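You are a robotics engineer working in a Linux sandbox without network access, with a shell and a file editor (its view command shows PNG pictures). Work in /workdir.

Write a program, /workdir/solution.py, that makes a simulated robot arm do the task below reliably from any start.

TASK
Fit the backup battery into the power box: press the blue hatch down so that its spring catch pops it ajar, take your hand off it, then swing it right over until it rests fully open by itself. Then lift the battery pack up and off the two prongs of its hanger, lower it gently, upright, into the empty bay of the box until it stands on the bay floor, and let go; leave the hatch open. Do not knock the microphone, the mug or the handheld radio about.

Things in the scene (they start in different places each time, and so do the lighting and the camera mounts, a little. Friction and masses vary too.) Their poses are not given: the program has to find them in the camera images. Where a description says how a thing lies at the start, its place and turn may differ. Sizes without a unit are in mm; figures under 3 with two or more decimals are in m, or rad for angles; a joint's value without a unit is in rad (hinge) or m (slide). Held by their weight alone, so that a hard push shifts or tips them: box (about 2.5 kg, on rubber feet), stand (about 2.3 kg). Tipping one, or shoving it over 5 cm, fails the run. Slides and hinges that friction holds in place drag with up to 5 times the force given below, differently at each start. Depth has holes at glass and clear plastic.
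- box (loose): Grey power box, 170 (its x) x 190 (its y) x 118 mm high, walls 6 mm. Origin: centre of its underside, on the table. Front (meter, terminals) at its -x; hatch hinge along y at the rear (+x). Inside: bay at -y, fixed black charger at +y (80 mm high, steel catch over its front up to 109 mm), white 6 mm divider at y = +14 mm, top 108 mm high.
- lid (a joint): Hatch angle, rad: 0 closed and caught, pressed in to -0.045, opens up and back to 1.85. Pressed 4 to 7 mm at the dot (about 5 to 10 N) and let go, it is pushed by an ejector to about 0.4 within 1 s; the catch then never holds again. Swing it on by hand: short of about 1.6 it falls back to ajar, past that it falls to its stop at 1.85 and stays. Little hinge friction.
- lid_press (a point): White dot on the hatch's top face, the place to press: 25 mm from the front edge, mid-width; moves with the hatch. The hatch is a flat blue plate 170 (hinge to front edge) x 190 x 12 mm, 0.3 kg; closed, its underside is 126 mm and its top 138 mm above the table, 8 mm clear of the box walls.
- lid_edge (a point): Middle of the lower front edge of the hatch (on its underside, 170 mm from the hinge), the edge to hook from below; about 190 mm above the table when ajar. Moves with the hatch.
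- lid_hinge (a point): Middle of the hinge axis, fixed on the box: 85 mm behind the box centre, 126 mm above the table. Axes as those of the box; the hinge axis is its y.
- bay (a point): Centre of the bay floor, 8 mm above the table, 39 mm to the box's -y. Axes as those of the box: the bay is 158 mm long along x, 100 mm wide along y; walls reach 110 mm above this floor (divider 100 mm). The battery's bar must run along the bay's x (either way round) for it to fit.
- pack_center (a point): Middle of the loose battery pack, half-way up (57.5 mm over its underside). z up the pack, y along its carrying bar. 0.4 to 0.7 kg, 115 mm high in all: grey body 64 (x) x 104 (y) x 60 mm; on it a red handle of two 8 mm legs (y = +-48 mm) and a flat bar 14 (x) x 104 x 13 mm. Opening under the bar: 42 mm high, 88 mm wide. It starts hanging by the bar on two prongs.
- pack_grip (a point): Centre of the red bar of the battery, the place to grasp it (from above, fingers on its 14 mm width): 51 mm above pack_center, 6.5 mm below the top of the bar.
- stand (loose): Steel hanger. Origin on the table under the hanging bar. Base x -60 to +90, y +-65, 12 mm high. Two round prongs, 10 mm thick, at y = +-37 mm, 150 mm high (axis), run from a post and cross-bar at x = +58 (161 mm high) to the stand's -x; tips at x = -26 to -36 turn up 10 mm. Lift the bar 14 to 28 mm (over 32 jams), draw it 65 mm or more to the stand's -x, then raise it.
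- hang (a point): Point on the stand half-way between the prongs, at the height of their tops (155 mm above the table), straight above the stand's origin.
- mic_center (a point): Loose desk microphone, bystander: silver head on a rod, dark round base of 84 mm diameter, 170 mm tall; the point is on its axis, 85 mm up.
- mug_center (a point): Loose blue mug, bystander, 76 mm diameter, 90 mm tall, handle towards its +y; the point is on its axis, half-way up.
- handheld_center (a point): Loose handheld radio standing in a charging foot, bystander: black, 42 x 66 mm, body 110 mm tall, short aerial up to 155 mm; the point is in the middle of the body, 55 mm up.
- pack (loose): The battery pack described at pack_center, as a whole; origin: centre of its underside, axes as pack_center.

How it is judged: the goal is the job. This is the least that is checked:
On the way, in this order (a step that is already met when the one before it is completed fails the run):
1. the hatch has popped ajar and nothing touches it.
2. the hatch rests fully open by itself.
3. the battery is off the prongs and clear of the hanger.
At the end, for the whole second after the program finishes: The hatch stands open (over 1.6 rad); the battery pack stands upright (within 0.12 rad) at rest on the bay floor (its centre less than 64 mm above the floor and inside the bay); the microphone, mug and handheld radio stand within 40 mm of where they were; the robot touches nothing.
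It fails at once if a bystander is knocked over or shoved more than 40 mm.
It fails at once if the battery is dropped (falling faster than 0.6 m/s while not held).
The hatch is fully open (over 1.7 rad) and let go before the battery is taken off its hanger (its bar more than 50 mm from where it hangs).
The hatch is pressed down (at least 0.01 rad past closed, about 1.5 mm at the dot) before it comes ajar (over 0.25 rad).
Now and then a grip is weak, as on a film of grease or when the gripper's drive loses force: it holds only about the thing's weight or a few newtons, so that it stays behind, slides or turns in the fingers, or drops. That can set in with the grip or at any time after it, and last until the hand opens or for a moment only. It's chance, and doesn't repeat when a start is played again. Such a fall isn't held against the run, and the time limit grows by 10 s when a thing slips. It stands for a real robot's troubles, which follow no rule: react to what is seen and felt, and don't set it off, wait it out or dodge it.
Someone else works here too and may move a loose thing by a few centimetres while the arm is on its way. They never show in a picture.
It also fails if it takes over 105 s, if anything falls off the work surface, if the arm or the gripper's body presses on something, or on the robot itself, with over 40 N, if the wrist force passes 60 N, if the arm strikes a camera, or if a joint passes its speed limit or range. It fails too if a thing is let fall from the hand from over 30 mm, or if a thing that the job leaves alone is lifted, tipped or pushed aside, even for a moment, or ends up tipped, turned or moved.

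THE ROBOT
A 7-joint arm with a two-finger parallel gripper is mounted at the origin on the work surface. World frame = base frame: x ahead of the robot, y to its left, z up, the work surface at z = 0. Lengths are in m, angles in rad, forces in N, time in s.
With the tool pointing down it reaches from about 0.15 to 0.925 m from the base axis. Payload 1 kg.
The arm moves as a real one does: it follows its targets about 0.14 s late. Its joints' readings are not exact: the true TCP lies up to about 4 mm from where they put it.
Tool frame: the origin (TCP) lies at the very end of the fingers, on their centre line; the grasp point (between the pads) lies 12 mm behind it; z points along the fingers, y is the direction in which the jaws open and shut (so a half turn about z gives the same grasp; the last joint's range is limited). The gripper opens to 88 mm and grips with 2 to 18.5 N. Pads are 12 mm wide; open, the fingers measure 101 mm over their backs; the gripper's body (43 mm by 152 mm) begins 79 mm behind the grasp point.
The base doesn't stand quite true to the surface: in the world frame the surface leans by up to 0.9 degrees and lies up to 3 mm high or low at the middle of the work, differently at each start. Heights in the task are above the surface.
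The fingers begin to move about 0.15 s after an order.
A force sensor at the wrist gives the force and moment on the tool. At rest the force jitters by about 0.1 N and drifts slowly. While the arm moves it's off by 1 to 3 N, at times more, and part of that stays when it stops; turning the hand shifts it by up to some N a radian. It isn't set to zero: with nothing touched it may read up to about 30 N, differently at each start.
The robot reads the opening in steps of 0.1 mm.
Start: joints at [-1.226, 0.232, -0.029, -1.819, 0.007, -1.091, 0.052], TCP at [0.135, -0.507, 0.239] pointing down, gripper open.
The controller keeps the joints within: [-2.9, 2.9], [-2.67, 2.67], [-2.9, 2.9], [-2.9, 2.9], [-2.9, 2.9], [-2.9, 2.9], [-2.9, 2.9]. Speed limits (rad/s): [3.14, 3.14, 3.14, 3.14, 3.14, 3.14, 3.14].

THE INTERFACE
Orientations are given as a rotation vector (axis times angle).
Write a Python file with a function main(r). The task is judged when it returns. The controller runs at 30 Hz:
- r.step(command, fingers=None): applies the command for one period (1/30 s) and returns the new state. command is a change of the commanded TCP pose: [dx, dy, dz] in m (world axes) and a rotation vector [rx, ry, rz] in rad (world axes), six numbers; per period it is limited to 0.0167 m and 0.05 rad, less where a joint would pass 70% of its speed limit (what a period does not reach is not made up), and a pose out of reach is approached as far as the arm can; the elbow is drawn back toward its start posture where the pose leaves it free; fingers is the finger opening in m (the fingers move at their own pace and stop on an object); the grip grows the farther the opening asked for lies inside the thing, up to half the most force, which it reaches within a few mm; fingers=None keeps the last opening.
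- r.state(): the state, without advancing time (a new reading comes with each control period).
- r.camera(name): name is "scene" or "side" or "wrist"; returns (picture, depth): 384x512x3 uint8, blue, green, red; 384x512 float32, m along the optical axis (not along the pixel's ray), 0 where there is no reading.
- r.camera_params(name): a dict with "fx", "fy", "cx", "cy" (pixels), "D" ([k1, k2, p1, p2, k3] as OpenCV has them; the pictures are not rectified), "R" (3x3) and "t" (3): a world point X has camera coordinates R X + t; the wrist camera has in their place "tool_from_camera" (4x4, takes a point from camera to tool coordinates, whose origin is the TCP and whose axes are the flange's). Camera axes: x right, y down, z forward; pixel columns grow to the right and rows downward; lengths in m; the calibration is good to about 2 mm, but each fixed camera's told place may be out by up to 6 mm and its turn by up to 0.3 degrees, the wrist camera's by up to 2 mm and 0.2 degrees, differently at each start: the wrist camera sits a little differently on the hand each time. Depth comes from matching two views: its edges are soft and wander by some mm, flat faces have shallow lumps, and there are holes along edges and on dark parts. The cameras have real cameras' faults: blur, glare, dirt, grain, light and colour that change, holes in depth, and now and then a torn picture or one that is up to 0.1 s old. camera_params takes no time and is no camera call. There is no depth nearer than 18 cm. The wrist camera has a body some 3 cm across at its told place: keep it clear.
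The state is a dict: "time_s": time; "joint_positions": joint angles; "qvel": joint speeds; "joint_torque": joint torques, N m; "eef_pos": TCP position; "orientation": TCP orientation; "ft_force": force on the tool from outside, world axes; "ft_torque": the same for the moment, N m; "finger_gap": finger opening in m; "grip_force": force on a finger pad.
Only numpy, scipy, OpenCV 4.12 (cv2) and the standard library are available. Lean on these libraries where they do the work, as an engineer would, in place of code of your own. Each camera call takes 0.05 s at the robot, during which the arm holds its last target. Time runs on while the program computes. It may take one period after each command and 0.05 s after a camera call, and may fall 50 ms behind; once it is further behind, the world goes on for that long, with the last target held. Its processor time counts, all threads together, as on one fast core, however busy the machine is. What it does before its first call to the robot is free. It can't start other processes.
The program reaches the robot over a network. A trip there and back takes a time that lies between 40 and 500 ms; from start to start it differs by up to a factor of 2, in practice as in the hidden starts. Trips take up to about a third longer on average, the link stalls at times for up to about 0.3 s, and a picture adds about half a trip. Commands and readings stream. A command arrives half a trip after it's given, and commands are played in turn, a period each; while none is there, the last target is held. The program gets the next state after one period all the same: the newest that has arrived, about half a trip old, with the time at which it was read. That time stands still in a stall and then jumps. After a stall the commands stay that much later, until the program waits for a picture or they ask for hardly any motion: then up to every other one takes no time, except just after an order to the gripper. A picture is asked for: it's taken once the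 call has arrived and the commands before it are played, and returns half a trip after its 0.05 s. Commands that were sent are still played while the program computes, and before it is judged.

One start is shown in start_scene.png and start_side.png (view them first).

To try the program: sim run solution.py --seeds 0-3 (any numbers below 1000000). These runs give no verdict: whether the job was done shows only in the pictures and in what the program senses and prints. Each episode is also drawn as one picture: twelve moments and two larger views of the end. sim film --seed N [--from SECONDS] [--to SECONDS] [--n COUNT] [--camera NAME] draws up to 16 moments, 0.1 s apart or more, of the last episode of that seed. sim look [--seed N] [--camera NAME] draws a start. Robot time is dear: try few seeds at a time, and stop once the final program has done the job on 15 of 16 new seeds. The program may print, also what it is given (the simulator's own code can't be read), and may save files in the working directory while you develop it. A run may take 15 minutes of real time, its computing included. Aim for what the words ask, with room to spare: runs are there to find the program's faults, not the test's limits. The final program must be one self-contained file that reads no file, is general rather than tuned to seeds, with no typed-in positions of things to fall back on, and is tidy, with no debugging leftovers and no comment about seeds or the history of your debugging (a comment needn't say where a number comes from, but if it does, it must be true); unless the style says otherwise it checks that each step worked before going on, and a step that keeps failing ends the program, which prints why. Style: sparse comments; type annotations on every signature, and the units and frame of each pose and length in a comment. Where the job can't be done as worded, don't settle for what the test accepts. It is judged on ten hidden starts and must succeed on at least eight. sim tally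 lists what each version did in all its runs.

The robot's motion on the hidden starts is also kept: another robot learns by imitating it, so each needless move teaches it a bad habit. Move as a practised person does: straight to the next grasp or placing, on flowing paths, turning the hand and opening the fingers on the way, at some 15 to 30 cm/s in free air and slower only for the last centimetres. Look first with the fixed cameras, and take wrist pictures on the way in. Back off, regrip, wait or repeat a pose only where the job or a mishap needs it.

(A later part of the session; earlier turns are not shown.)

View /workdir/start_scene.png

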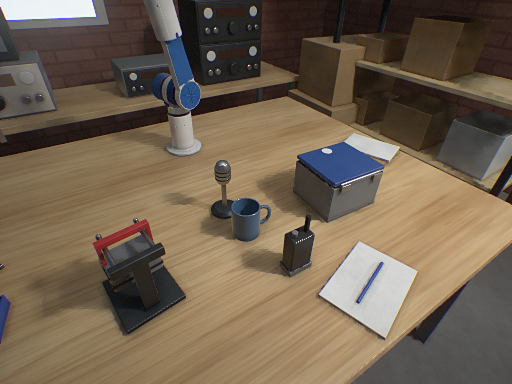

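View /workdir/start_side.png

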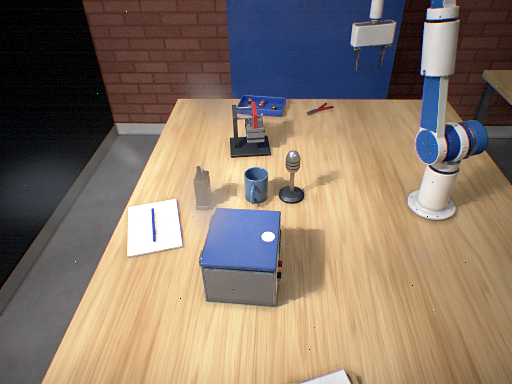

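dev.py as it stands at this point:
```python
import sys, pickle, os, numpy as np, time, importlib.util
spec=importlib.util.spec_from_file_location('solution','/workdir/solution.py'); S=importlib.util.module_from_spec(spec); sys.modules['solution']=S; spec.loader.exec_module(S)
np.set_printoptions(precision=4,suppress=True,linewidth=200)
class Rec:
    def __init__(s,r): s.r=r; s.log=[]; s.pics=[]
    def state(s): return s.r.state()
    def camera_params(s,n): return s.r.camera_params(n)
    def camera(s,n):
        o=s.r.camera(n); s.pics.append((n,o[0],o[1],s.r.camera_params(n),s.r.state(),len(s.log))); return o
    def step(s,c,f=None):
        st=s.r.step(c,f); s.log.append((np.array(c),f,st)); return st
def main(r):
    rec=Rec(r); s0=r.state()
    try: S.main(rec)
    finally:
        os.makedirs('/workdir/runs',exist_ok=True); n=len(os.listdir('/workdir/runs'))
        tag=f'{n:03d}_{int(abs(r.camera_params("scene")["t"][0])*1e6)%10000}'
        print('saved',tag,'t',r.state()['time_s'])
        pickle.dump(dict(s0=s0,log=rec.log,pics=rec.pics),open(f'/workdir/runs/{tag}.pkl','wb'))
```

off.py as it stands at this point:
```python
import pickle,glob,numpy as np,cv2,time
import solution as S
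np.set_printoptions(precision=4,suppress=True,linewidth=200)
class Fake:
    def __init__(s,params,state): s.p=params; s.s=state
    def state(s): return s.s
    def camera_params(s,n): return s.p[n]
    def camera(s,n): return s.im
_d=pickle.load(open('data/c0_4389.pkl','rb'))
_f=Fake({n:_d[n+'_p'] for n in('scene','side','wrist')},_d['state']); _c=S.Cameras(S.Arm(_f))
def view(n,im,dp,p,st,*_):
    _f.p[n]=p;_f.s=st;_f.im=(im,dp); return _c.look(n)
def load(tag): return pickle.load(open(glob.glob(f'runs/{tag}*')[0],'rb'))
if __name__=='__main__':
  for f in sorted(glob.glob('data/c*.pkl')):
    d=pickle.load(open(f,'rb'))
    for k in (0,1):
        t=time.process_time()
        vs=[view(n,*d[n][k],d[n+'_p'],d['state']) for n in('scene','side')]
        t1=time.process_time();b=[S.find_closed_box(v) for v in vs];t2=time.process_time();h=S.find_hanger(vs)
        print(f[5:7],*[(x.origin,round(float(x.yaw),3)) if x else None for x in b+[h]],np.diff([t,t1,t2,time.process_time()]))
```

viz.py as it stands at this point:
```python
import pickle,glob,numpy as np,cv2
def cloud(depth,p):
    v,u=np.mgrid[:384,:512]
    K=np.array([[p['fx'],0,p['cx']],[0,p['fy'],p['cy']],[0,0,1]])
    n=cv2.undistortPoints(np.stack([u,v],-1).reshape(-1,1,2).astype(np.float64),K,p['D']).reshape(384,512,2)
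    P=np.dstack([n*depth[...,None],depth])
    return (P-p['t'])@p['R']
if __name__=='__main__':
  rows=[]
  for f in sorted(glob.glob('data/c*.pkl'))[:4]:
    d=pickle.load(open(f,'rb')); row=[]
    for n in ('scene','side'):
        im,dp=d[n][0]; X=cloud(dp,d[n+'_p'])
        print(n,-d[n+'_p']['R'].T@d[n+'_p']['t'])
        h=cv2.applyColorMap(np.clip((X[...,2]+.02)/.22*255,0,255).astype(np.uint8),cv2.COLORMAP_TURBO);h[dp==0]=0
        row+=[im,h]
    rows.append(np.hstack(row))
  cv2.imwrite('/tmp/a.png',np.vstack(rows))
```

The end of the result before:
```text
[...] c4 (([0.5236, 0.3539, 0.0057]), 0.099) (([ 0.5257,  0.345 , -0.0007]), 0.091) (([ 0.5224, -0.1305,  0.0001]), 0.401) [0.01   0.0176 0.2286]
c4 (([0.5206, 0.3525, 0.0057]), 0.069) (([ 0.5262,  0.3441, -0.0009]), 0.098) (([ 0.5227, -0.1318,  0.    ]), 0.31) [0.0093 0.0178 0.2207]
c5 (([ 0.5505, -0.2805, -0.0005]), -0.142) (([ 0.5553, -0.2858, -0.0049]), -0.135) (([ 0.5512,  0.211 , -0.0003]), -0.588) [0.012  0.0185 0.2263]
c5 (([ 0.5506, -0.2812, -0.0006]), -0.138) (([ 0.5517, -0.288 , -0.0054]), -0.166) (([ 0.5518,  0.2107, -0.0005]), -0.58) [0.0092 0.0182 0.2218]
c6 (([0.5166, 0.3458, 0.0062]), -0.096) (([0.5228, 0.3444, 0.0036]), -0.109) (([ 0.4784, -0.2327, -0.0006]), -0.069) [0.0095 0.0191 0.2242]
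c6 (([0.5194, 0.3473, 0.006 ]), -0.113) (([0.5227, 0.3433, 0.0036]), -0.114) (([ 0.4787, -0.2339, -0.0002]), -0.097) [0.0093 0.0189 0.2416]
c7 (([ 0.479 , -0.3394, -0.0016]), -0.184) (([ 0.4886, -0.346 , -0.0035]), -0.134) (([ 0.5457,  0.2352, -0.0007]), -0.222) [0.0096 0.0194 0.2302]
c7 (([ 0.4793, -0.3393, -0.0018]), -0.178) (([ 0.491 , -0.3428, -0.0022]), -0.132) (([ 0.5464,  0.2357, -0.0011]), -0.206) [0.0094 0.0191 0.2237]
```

```bash
cd /workdir; sim run dev.py --seeds 0-1
```

```text
seed 0: ran (24.76 s, 0.19 s of it while the program computed)
  peaks (forces smoothed over 0.04 s; joint_speed as a share of its limit): {'wrist_N': 12.49, 'joint_speed': 0.38}
  printed:
    [Frame(origin=array([ 0.5171, -0.3499,  0.0063]), yaw=np.float64(-0.29114023247687904)), Frame(origin=array([ 0.517 , -0.35  , -0.0044]), yaw=np.float64(-0.29119802307253373))] Frame(origin=array([ 0.5896,  0.3276, -0.0007]), yaw=np.float64(0.4199587386095227)) 0.575
    Frame(origin=array([ 0.5197, -0.3503, -0.0005]), yaw=np.float64(-0.27025226109905987))
    ajar 0.362356143256232
    ajar 0.35138435857606104
    bar [0.5854 0.3298] [0.0167 0.1032] 0.47123270618893454 z 0.17130232720497562 0.17101792
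    open 1.724719021300303 1.7298035548189996
    saved 001_1987 t 23.4
seed 1: ran (23.93 s, 0.17 s of it while the program computed)
  peaks (forces smoothed over 0.04 s; joint_speed as a share of its limit): {'wrist_N': 9.62, 'joint_speed': 0.37}
  printed:
    [Frame(origin=array([ 0.591 , -0.2343, -0.0013]), yaw=np.float64(0.29043103267859127)), Frame(origin=array([ 0.5898, -0.2405, -0.0038]), yaw=np.float64(0.3229142409950465))] Frame(origin=array([ 0.5465,  0.2039, -0.0007]), yaw=np.float64(-0.06724608501888829)) 0.5667
    Frame(origin=array([ 0.5911, -0.234 , -0.001 ]), yaw=np.float64(0.31386235618694913))
    ajar 0.3539789097499111
    ajar 0.3418797505085771
    bar [0.5365 0.2068] [0.0172 0.1041] 3.028950393701311 z 0.16553562258127494 0.16530791
    open 1.7237240153767373 None
    saved 000_1065 t 22.575
seed 0 drawn, picture: /workdir/pics/film_10_0.png
seed 1 drawn, picture: /workdir/pics/film_10_1.png
2 run
```

View /workdir/pics/film_10_0.png

```bash
cd /workdir; python3 -c "import matplotlib" ; cat > show.py <<'E'
import sys
from off import *
def sheet(tags,out='/tmp/a.png',depth=True):
    rows=[]
    for t in tags:
        d=load(t); ims=[];hs=[]
        for p in d['pics']:
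            if p[0]!='wrist':continue
            v=view(*p); im=p[1].copy(); cv2.putText(im,f"{t} {p[4]['time_s']:.1f}",(5,20),0,.6,(0,255,0),2); ims.append(im)
            h=cv2.applyColorMap(np.clip((np.nan_to_num(v.points[...,2])+.02)/.24*255,0,255).astype(np.uint8),cv2.COLORMAP_TURBO);h[p[2]==0]=0;hs.append(h)
        while len(ims)%4: ims.append(ims[0]*0);hs.append(ims[0]*0)
        for i in range(0,len(ims),4):
            rows.append(np.hstack(ims[i:i+4]))
            if depth: rows.append(np.hstack(hs[i:i+4]))
    cv2.imwrite(out,np.vstack(rows))
def table(t,a,b,k=1):
    d=load(t); p=d['s0']['eef_pos'].copy(); f0=d['s0']['ft_force']; pics={q[5]:q for q in d['pics']}
    for i,(c,f,s) in enumerate(d['log']):
        p+=c[:3]
        if i in pics and a<s['time_s']<b: print('  pic',pics[i][0],pics[i][4]['time_s'],pics[i][4]['eef_pos']*1000)
        if a<s['time_s']<b and i%k==0: print(f"{s['time_s']:.2f}",(p*1000).round(1),(s['eef_pos']*1000).round(1),(s['ft_force']-f0).round(1),f"{s['finger_gap']*1000:.1f} {s['grip_force']:.1f}",f if f is not None else '')
if __name__=='__main__':
    if sys.argv[1]=='t': table(sys.argv[2],*map(float,sys.argv[3:5]),*map(int,sys.argv[5:]))
    else: sheet(sys.argv[2:],depth=sys.argv[1]=='d')
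E
python3 show.py d 001; python3 show.py t 001 1.8 7 2;
```

View /tmp/a.png

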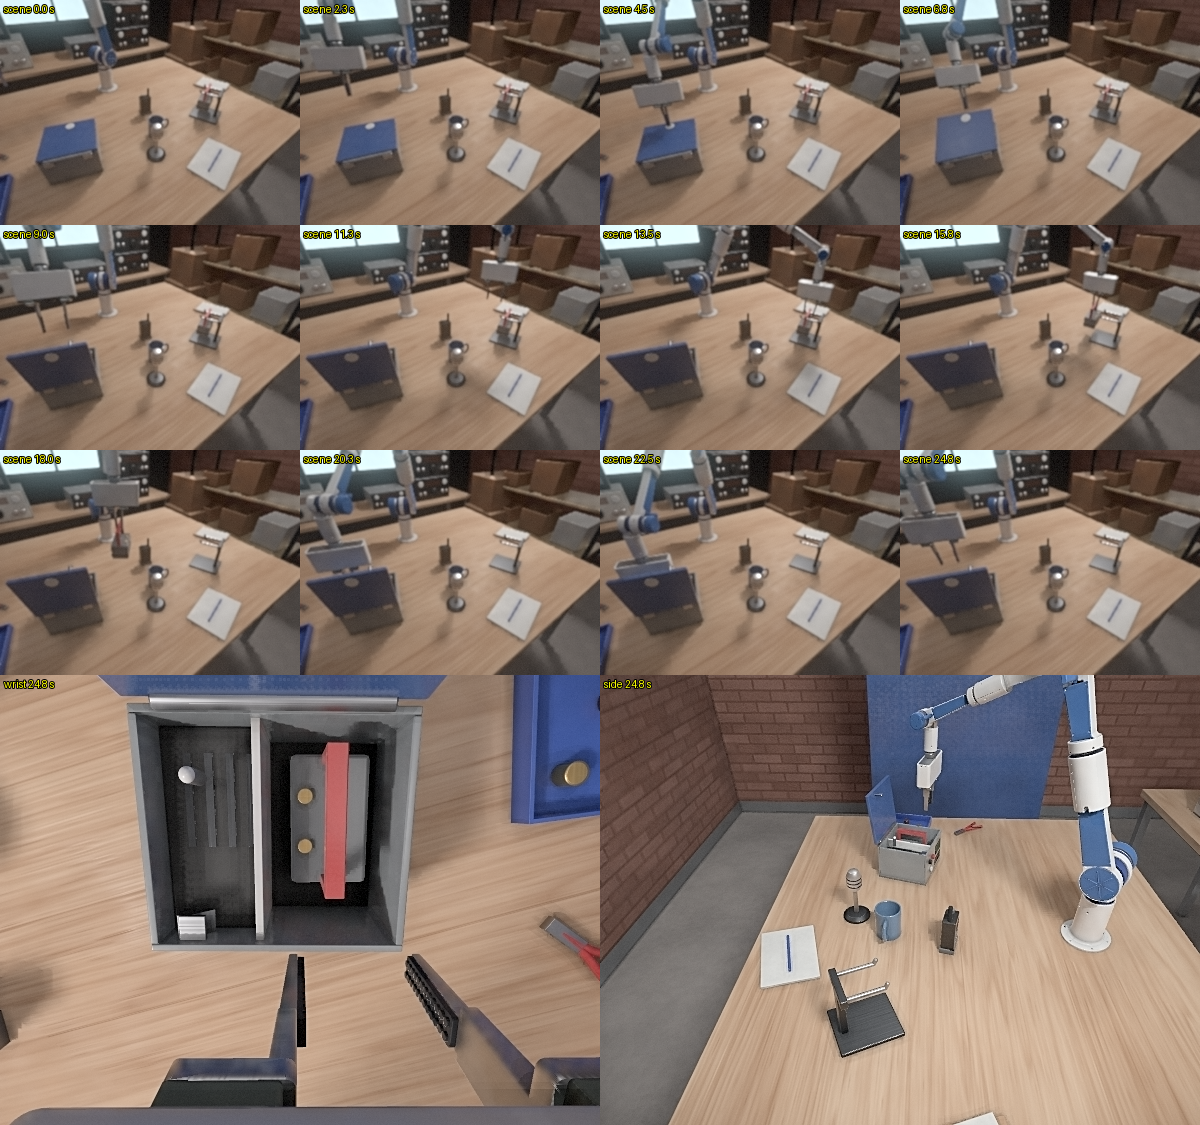

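```text
1.87 [ 360.6 -380.3  249.7] [ 311.  -408.5  247.6] [-4.2 -0.7 -1.4] 0.4 0.0 
1.93 [ 374.2 -372.6  250.4] [ 324.7 -400.8  248.2] [-4.  -0.6 -1. ] 0.4 0.0 
2.00 [ 387.8 -364.9  251.1] [ 338.3 -393.2  248.9] [-5.4 -1.1 -1.4] 0.4 0.0 
2.07 [ 401.5 -357.2  251.8] [ 351.9 -385.5  249.6] [-5.5 -1.8 -2.2] 0.4 0.0 
2.13 [ 414.9 -349.6  252.5] [ 365.5 -377.7  250.3] [-6.4 -1.1 -1.2] 0.4 0.0 
2.21 [ 426.4 -343.2  253.1] [ 380.2 -368.5  250.9] [-8.2 -1.7 -1.9] 0.4 0.0 
2.27 [ 435.6 -337.9  253.6] [ 393.4 -360.4  251.7] [-5.9 -1.  -1.5] 0.4 0.0 
2.34 [ 442.6 -334.   253.9] [ 406.7 -352.8  252.5] [-6.3 -1.1 -2.2] 0.4 0.0 
2.41 [ 447.3 -331.4  254.2] [ 419.  -345.8  253.3] [-6.2 -2.1 -2.5] 0.4 0.0 
2.47 [ 449.3 -330.2  254.3] [ 428.1 -340.6  253.7] [-7.  -1.9 -2.2] 0.4 0.0 
2.53 [ 450.  -329.8  254.3] [ 436.6 -335.8  254.2] [-9.  -2.6 -1.9] 0.4 0.0 
  pic wrist 2.75 [ 450.0133 -328.8311  254.6401]
2.83 [ 450.2 -329.9  252.6] [ 450.2 -329.1  254.6] [-7.7 -2.8 -2.5] 0.4 0.0 
2.88 [ 450.7 -330.1  248.1] [ 450.  -329.4  254.6] [-7.7 -3.  -2.5] 0.4 0.0 
2.96 [ 451.6 -330.4  240.4] [ 450.1 -329.7  254.5] [-7.5 -2.7 -2.3] 0.4 0.0 
3.02 [ 452.8 -330.9  229.6] [ 450.5 -330.2  253.8] [-7.6 -3.  -2. ] 0.4 0.0 
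3.08 [ 454.4 -331.5  215.7] [ 451.5 -331.   252.1] [-6.9 -2.2 -1.9] 0.4 0.0 
3.16 [ 456.3 -332.2  198.9] [ 452.5 -331.6  245.7] [-7.9 -2.9 -2.6] 0.4 0.0 
3.23 [ 458.1 -332.8  183. ] [ 453.3 -331.8  236. ] [-7.7 -3.8 -1.7] 0.4 0.0 
3.29 [ 459.5 -333.4  170.1] [ 454.6 -332.2  223.6] [-7.4 -3.  -2.4] 0.4 0.0 
3.36 [ 460.6 -333.8  160.4] [ 456.3 -332.7  208.5] [-7.7 -4.  -2.8] 0.4 0.0 
3.42 [ 461.4 -334.1  153.8] [ 457.7 -333.1  192.5] [-8.2 -3.  -2. ] 0.4 0.0 
3.48 [ 461.7 -334.2  150.6] [ 458.7 -333.3  179.7] [-7.6 -1.9 -3. ] 0.4 0.0 
3.56 [ 461.9 -334.3  149.5] [ 459.9 -333.6  166.3] [-7.1 -4.  -3.2] 0.4 0.0 
3.62 [ 461.9 -334.3  149. ] [ 460.7 -333.8  157.9] [-8.  -3.3 -3.7] 0.4 0.0 
3.69 [ 461.9 -334.3  148.5] [ 461.2 -334.   152.9] [-7.8 -3.1 -2.7] 0.4 0.0 
3.75 [ 461.9 -334.3  148. ] [ 461.6 -334.2  150.9] [-7.7 -2.7 -3. ] 0.4 0.0 
3.83 [ 461.9 -334.3  147. ] [ 462.  -334.5  150.1] [-7.6 -3.1 -2.4] 0.4 0.0 
3.89 [ 461.9 -334.3  146. ] [ 462.1 -334.6  149.8] [-7.6 -2.9 -2.6] 0.4 0.0 
3.96 [ 461.9 -334.3  145. ] [ 462.2 -334.7  149.4] [-7.7 -2.8 -2.3] 0.4 0.0 
4.03 [ 461.9 -334.3  144. ] [ 462.1 -334.6  148.5] [-7.9 -2.5 -2.3] 0.4 0.0 
4.09 [ 461.9 -334.3  143. ] [ 462.  -334.5  147.4] [-7.7 -2.7 -2.3] 0.4 0.0 
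4.16 [ 461.9 -334.3  142. ] [ 461.9 -334.5  146.2] [-7.6 -3.4 -2.4] 0.4 0.0 
4.22 [ 461.9 -334.3  141. ] [ 461.9 -334.4  145.1] [-7.4 -3.1 -2.3] 0.4 0.0 
4.28 [ 461.9 -334.3  140. ] [ 461.9 -334.4  144.2] [-7.5 -2.9 -2.6] 0.4 0.0 
4.36 [ 461.9 -334.3  139. ] [ 461.8 -334.4  143. ] [-7.7 -2.9 -2.9] 0.4 0.0 
4.42 [ 461.9 -334.3  138. ] [ 461.8 -334.4  141.9] [-7.9 -2.8 -2.6] 0.4 0.0 
4.49 [ 461.9 -334.3  137. ] [ 461.8 -334.4  140.9] [-7.6 -2.6 -2.6] 0.4 0.0 
4.55 [ 461.9 -334.3  136. ] [ 461.8 -334.4  140. ] [-7.4 -2.6 -2.4] 0.4 0.0 
4.62 [ 461.9 -334.3  135. ] [ 461.8 -334.4  138.9] [-7.7 -3.1 -2.4] 0.4 0.0 
4.68 [ 461.9 -334.3  134. ] [ 461.9 -334.4  138.2] [-8.8 -2.7  0.3] 0.4 1.2 
4.76 [ 461.9 -334.3  133. ] [ 461.9 -334.5  137.4] [-9.2 -1.9  0.6] 0.4 1.5 
4.82 [ 461.9 -334.3  132.5] [ 461.8 -334.4  136.5] [-9.2 -1.8  0.5] 0.4 1.5 
4.89 [ 461.9 -334.3  132. ] [ 461.7 -334.4  135.3] [-9.7 -1.4  2.3] 0.4 2.4 
4.95 [ 461.9 -334.3  131.5] [ 461.7 -334.4  134.6] [-10.1  -0.8   2.6] 0.4 2.6 
5.03 [ 461.9 -334.3  131.5] [ 461.6 -334.4  133.7] [-10.3  -1.    2.4] 0.4 2.6 
5.09 [ 461.9 -334.3  131.5] [ 461.6 -334.4  133. ] [-10.3  -1.    2.4] 0.4 2.5 
5.15 [ 461.9 -334.3  131.5] [ 461.6 -334.4  132.6] [-10.7  -1.2   2.3] 0.4 2.5 
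5.22 [ 461.9 -334.3  131.5] [ 461.5 -334.4  132.2] [-10.2  -1.5   2.8] 0.4 2.5 
5.28 [ 461.9 -334.3  131.5] [ 461.5 -334.3  132. ] [-9.9 -1.6  2.5] 0.4 2.5 
5.35 [ 461.4 -334.1  132.9] [ 461.5 -334.3  131.8] [-9.6 -1.5  2.9] 0.4 2.5 
5.42 [ 460.1 -333.8  136.8] [ 461.4 -334.3  131.7] [-9.3 -2.2  2.5] 0.4 2.5 
5.49 [ 457.9 -333.2  143.4] [ 461.4 -334.3  131.7] [-8.9 -2.4  2.2] 0.4 2.2 
5.55 [ 454.7 -332.3  152.7] [ 461.4 -334.2  131.9] [-8.7 -2.7  0.5] 0.4 1.3 
5.62 [ 450.3 -331.1  164.1] [ 461.4 -334.1  134.4] [-7.  -3.5 -1.8] 0.4 0.5 
5.69 [ 443.3 -329.1  172.9] [ 459.6 -333.8  139.7] [-6.2 -3.5 -1.5] 0.4 0.1 
5.76 [ 433.7 -326.5  178.1] [ 455.9 -332.5  147.2] [-7.3 -3.6 -2.7] 0.4 0.0 
5.83 [ 424.2 -323.8  180.5] [ 452.3 -331.6  157.3] [-5.2 -4.7 -2. ] 0.4 0.4 
5.88 [ 417.  -321.8  182.4] [ 448.1 -330.4  166.5] [-6.4 -4.3 -1.2] 0.4 0.2 
5.96 [ 412.1 -320.5  183.7] [ 439.3 -327.8  174.7] [-6.2 -2.9 -2.4] 0.4 0.0 
6.02 [ 409.5 -319.8  184.4] [ 430.7 -325.2  178.2] [-7.3 -2.6 -2.9] 0.4 0.0 
6.08 [ 408.9 -319.6  184.5] [ 421.7 -322.7  180.6] [-7.2 -2.1 -4.1] 0.4 0.0 
  pic wrist 6.5167 [ 409.4486 -318.9673  184.6659]
6.59 [ 410.2 -320.   183.8] [ 409.3 -319.2  184.7] [-6.7 -3.  -4.2] 0.4 0.0 
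6.66 [ 414.1 -321.   181.5] [ 409.2 -319.3  184.7] [-6.5 -2.9 -3.9] 0.4 0.0 
6.72 [ 420.7 -322.9  177.8] [ 409.1 -319.5  184.7] [-6.6 -3.1 -3.9] 0.4 0.0 
6.79 [ 429.1 -325.2  173. ] [ 409.1 -320.1  184.5] [-7.1 -3.1 -4. ] 0.4 0.0 
6.86 [ 437.9 -327.6  168.9] [ 411.2 -321.   183. ] [-6.9 -3.1 -3.5] 0.4 0.0 
6.92 [ 447.6 -330.3  168.4] [ 415.6 -322.5  180.6] [-7.8 -2.9 -3.2] 0.4 0.0 
6.98 [ 456.9 -332.9  172.7] [ 422.4 -325.3  176.6] [-6.8 -3.  -3.6] 0.4 0.0 
Traceback (most recent call last):
  File "<string>", line 1, in <module>
    import matplotlib
ModuleNotFoundError: No module named 'matplotlib'
```

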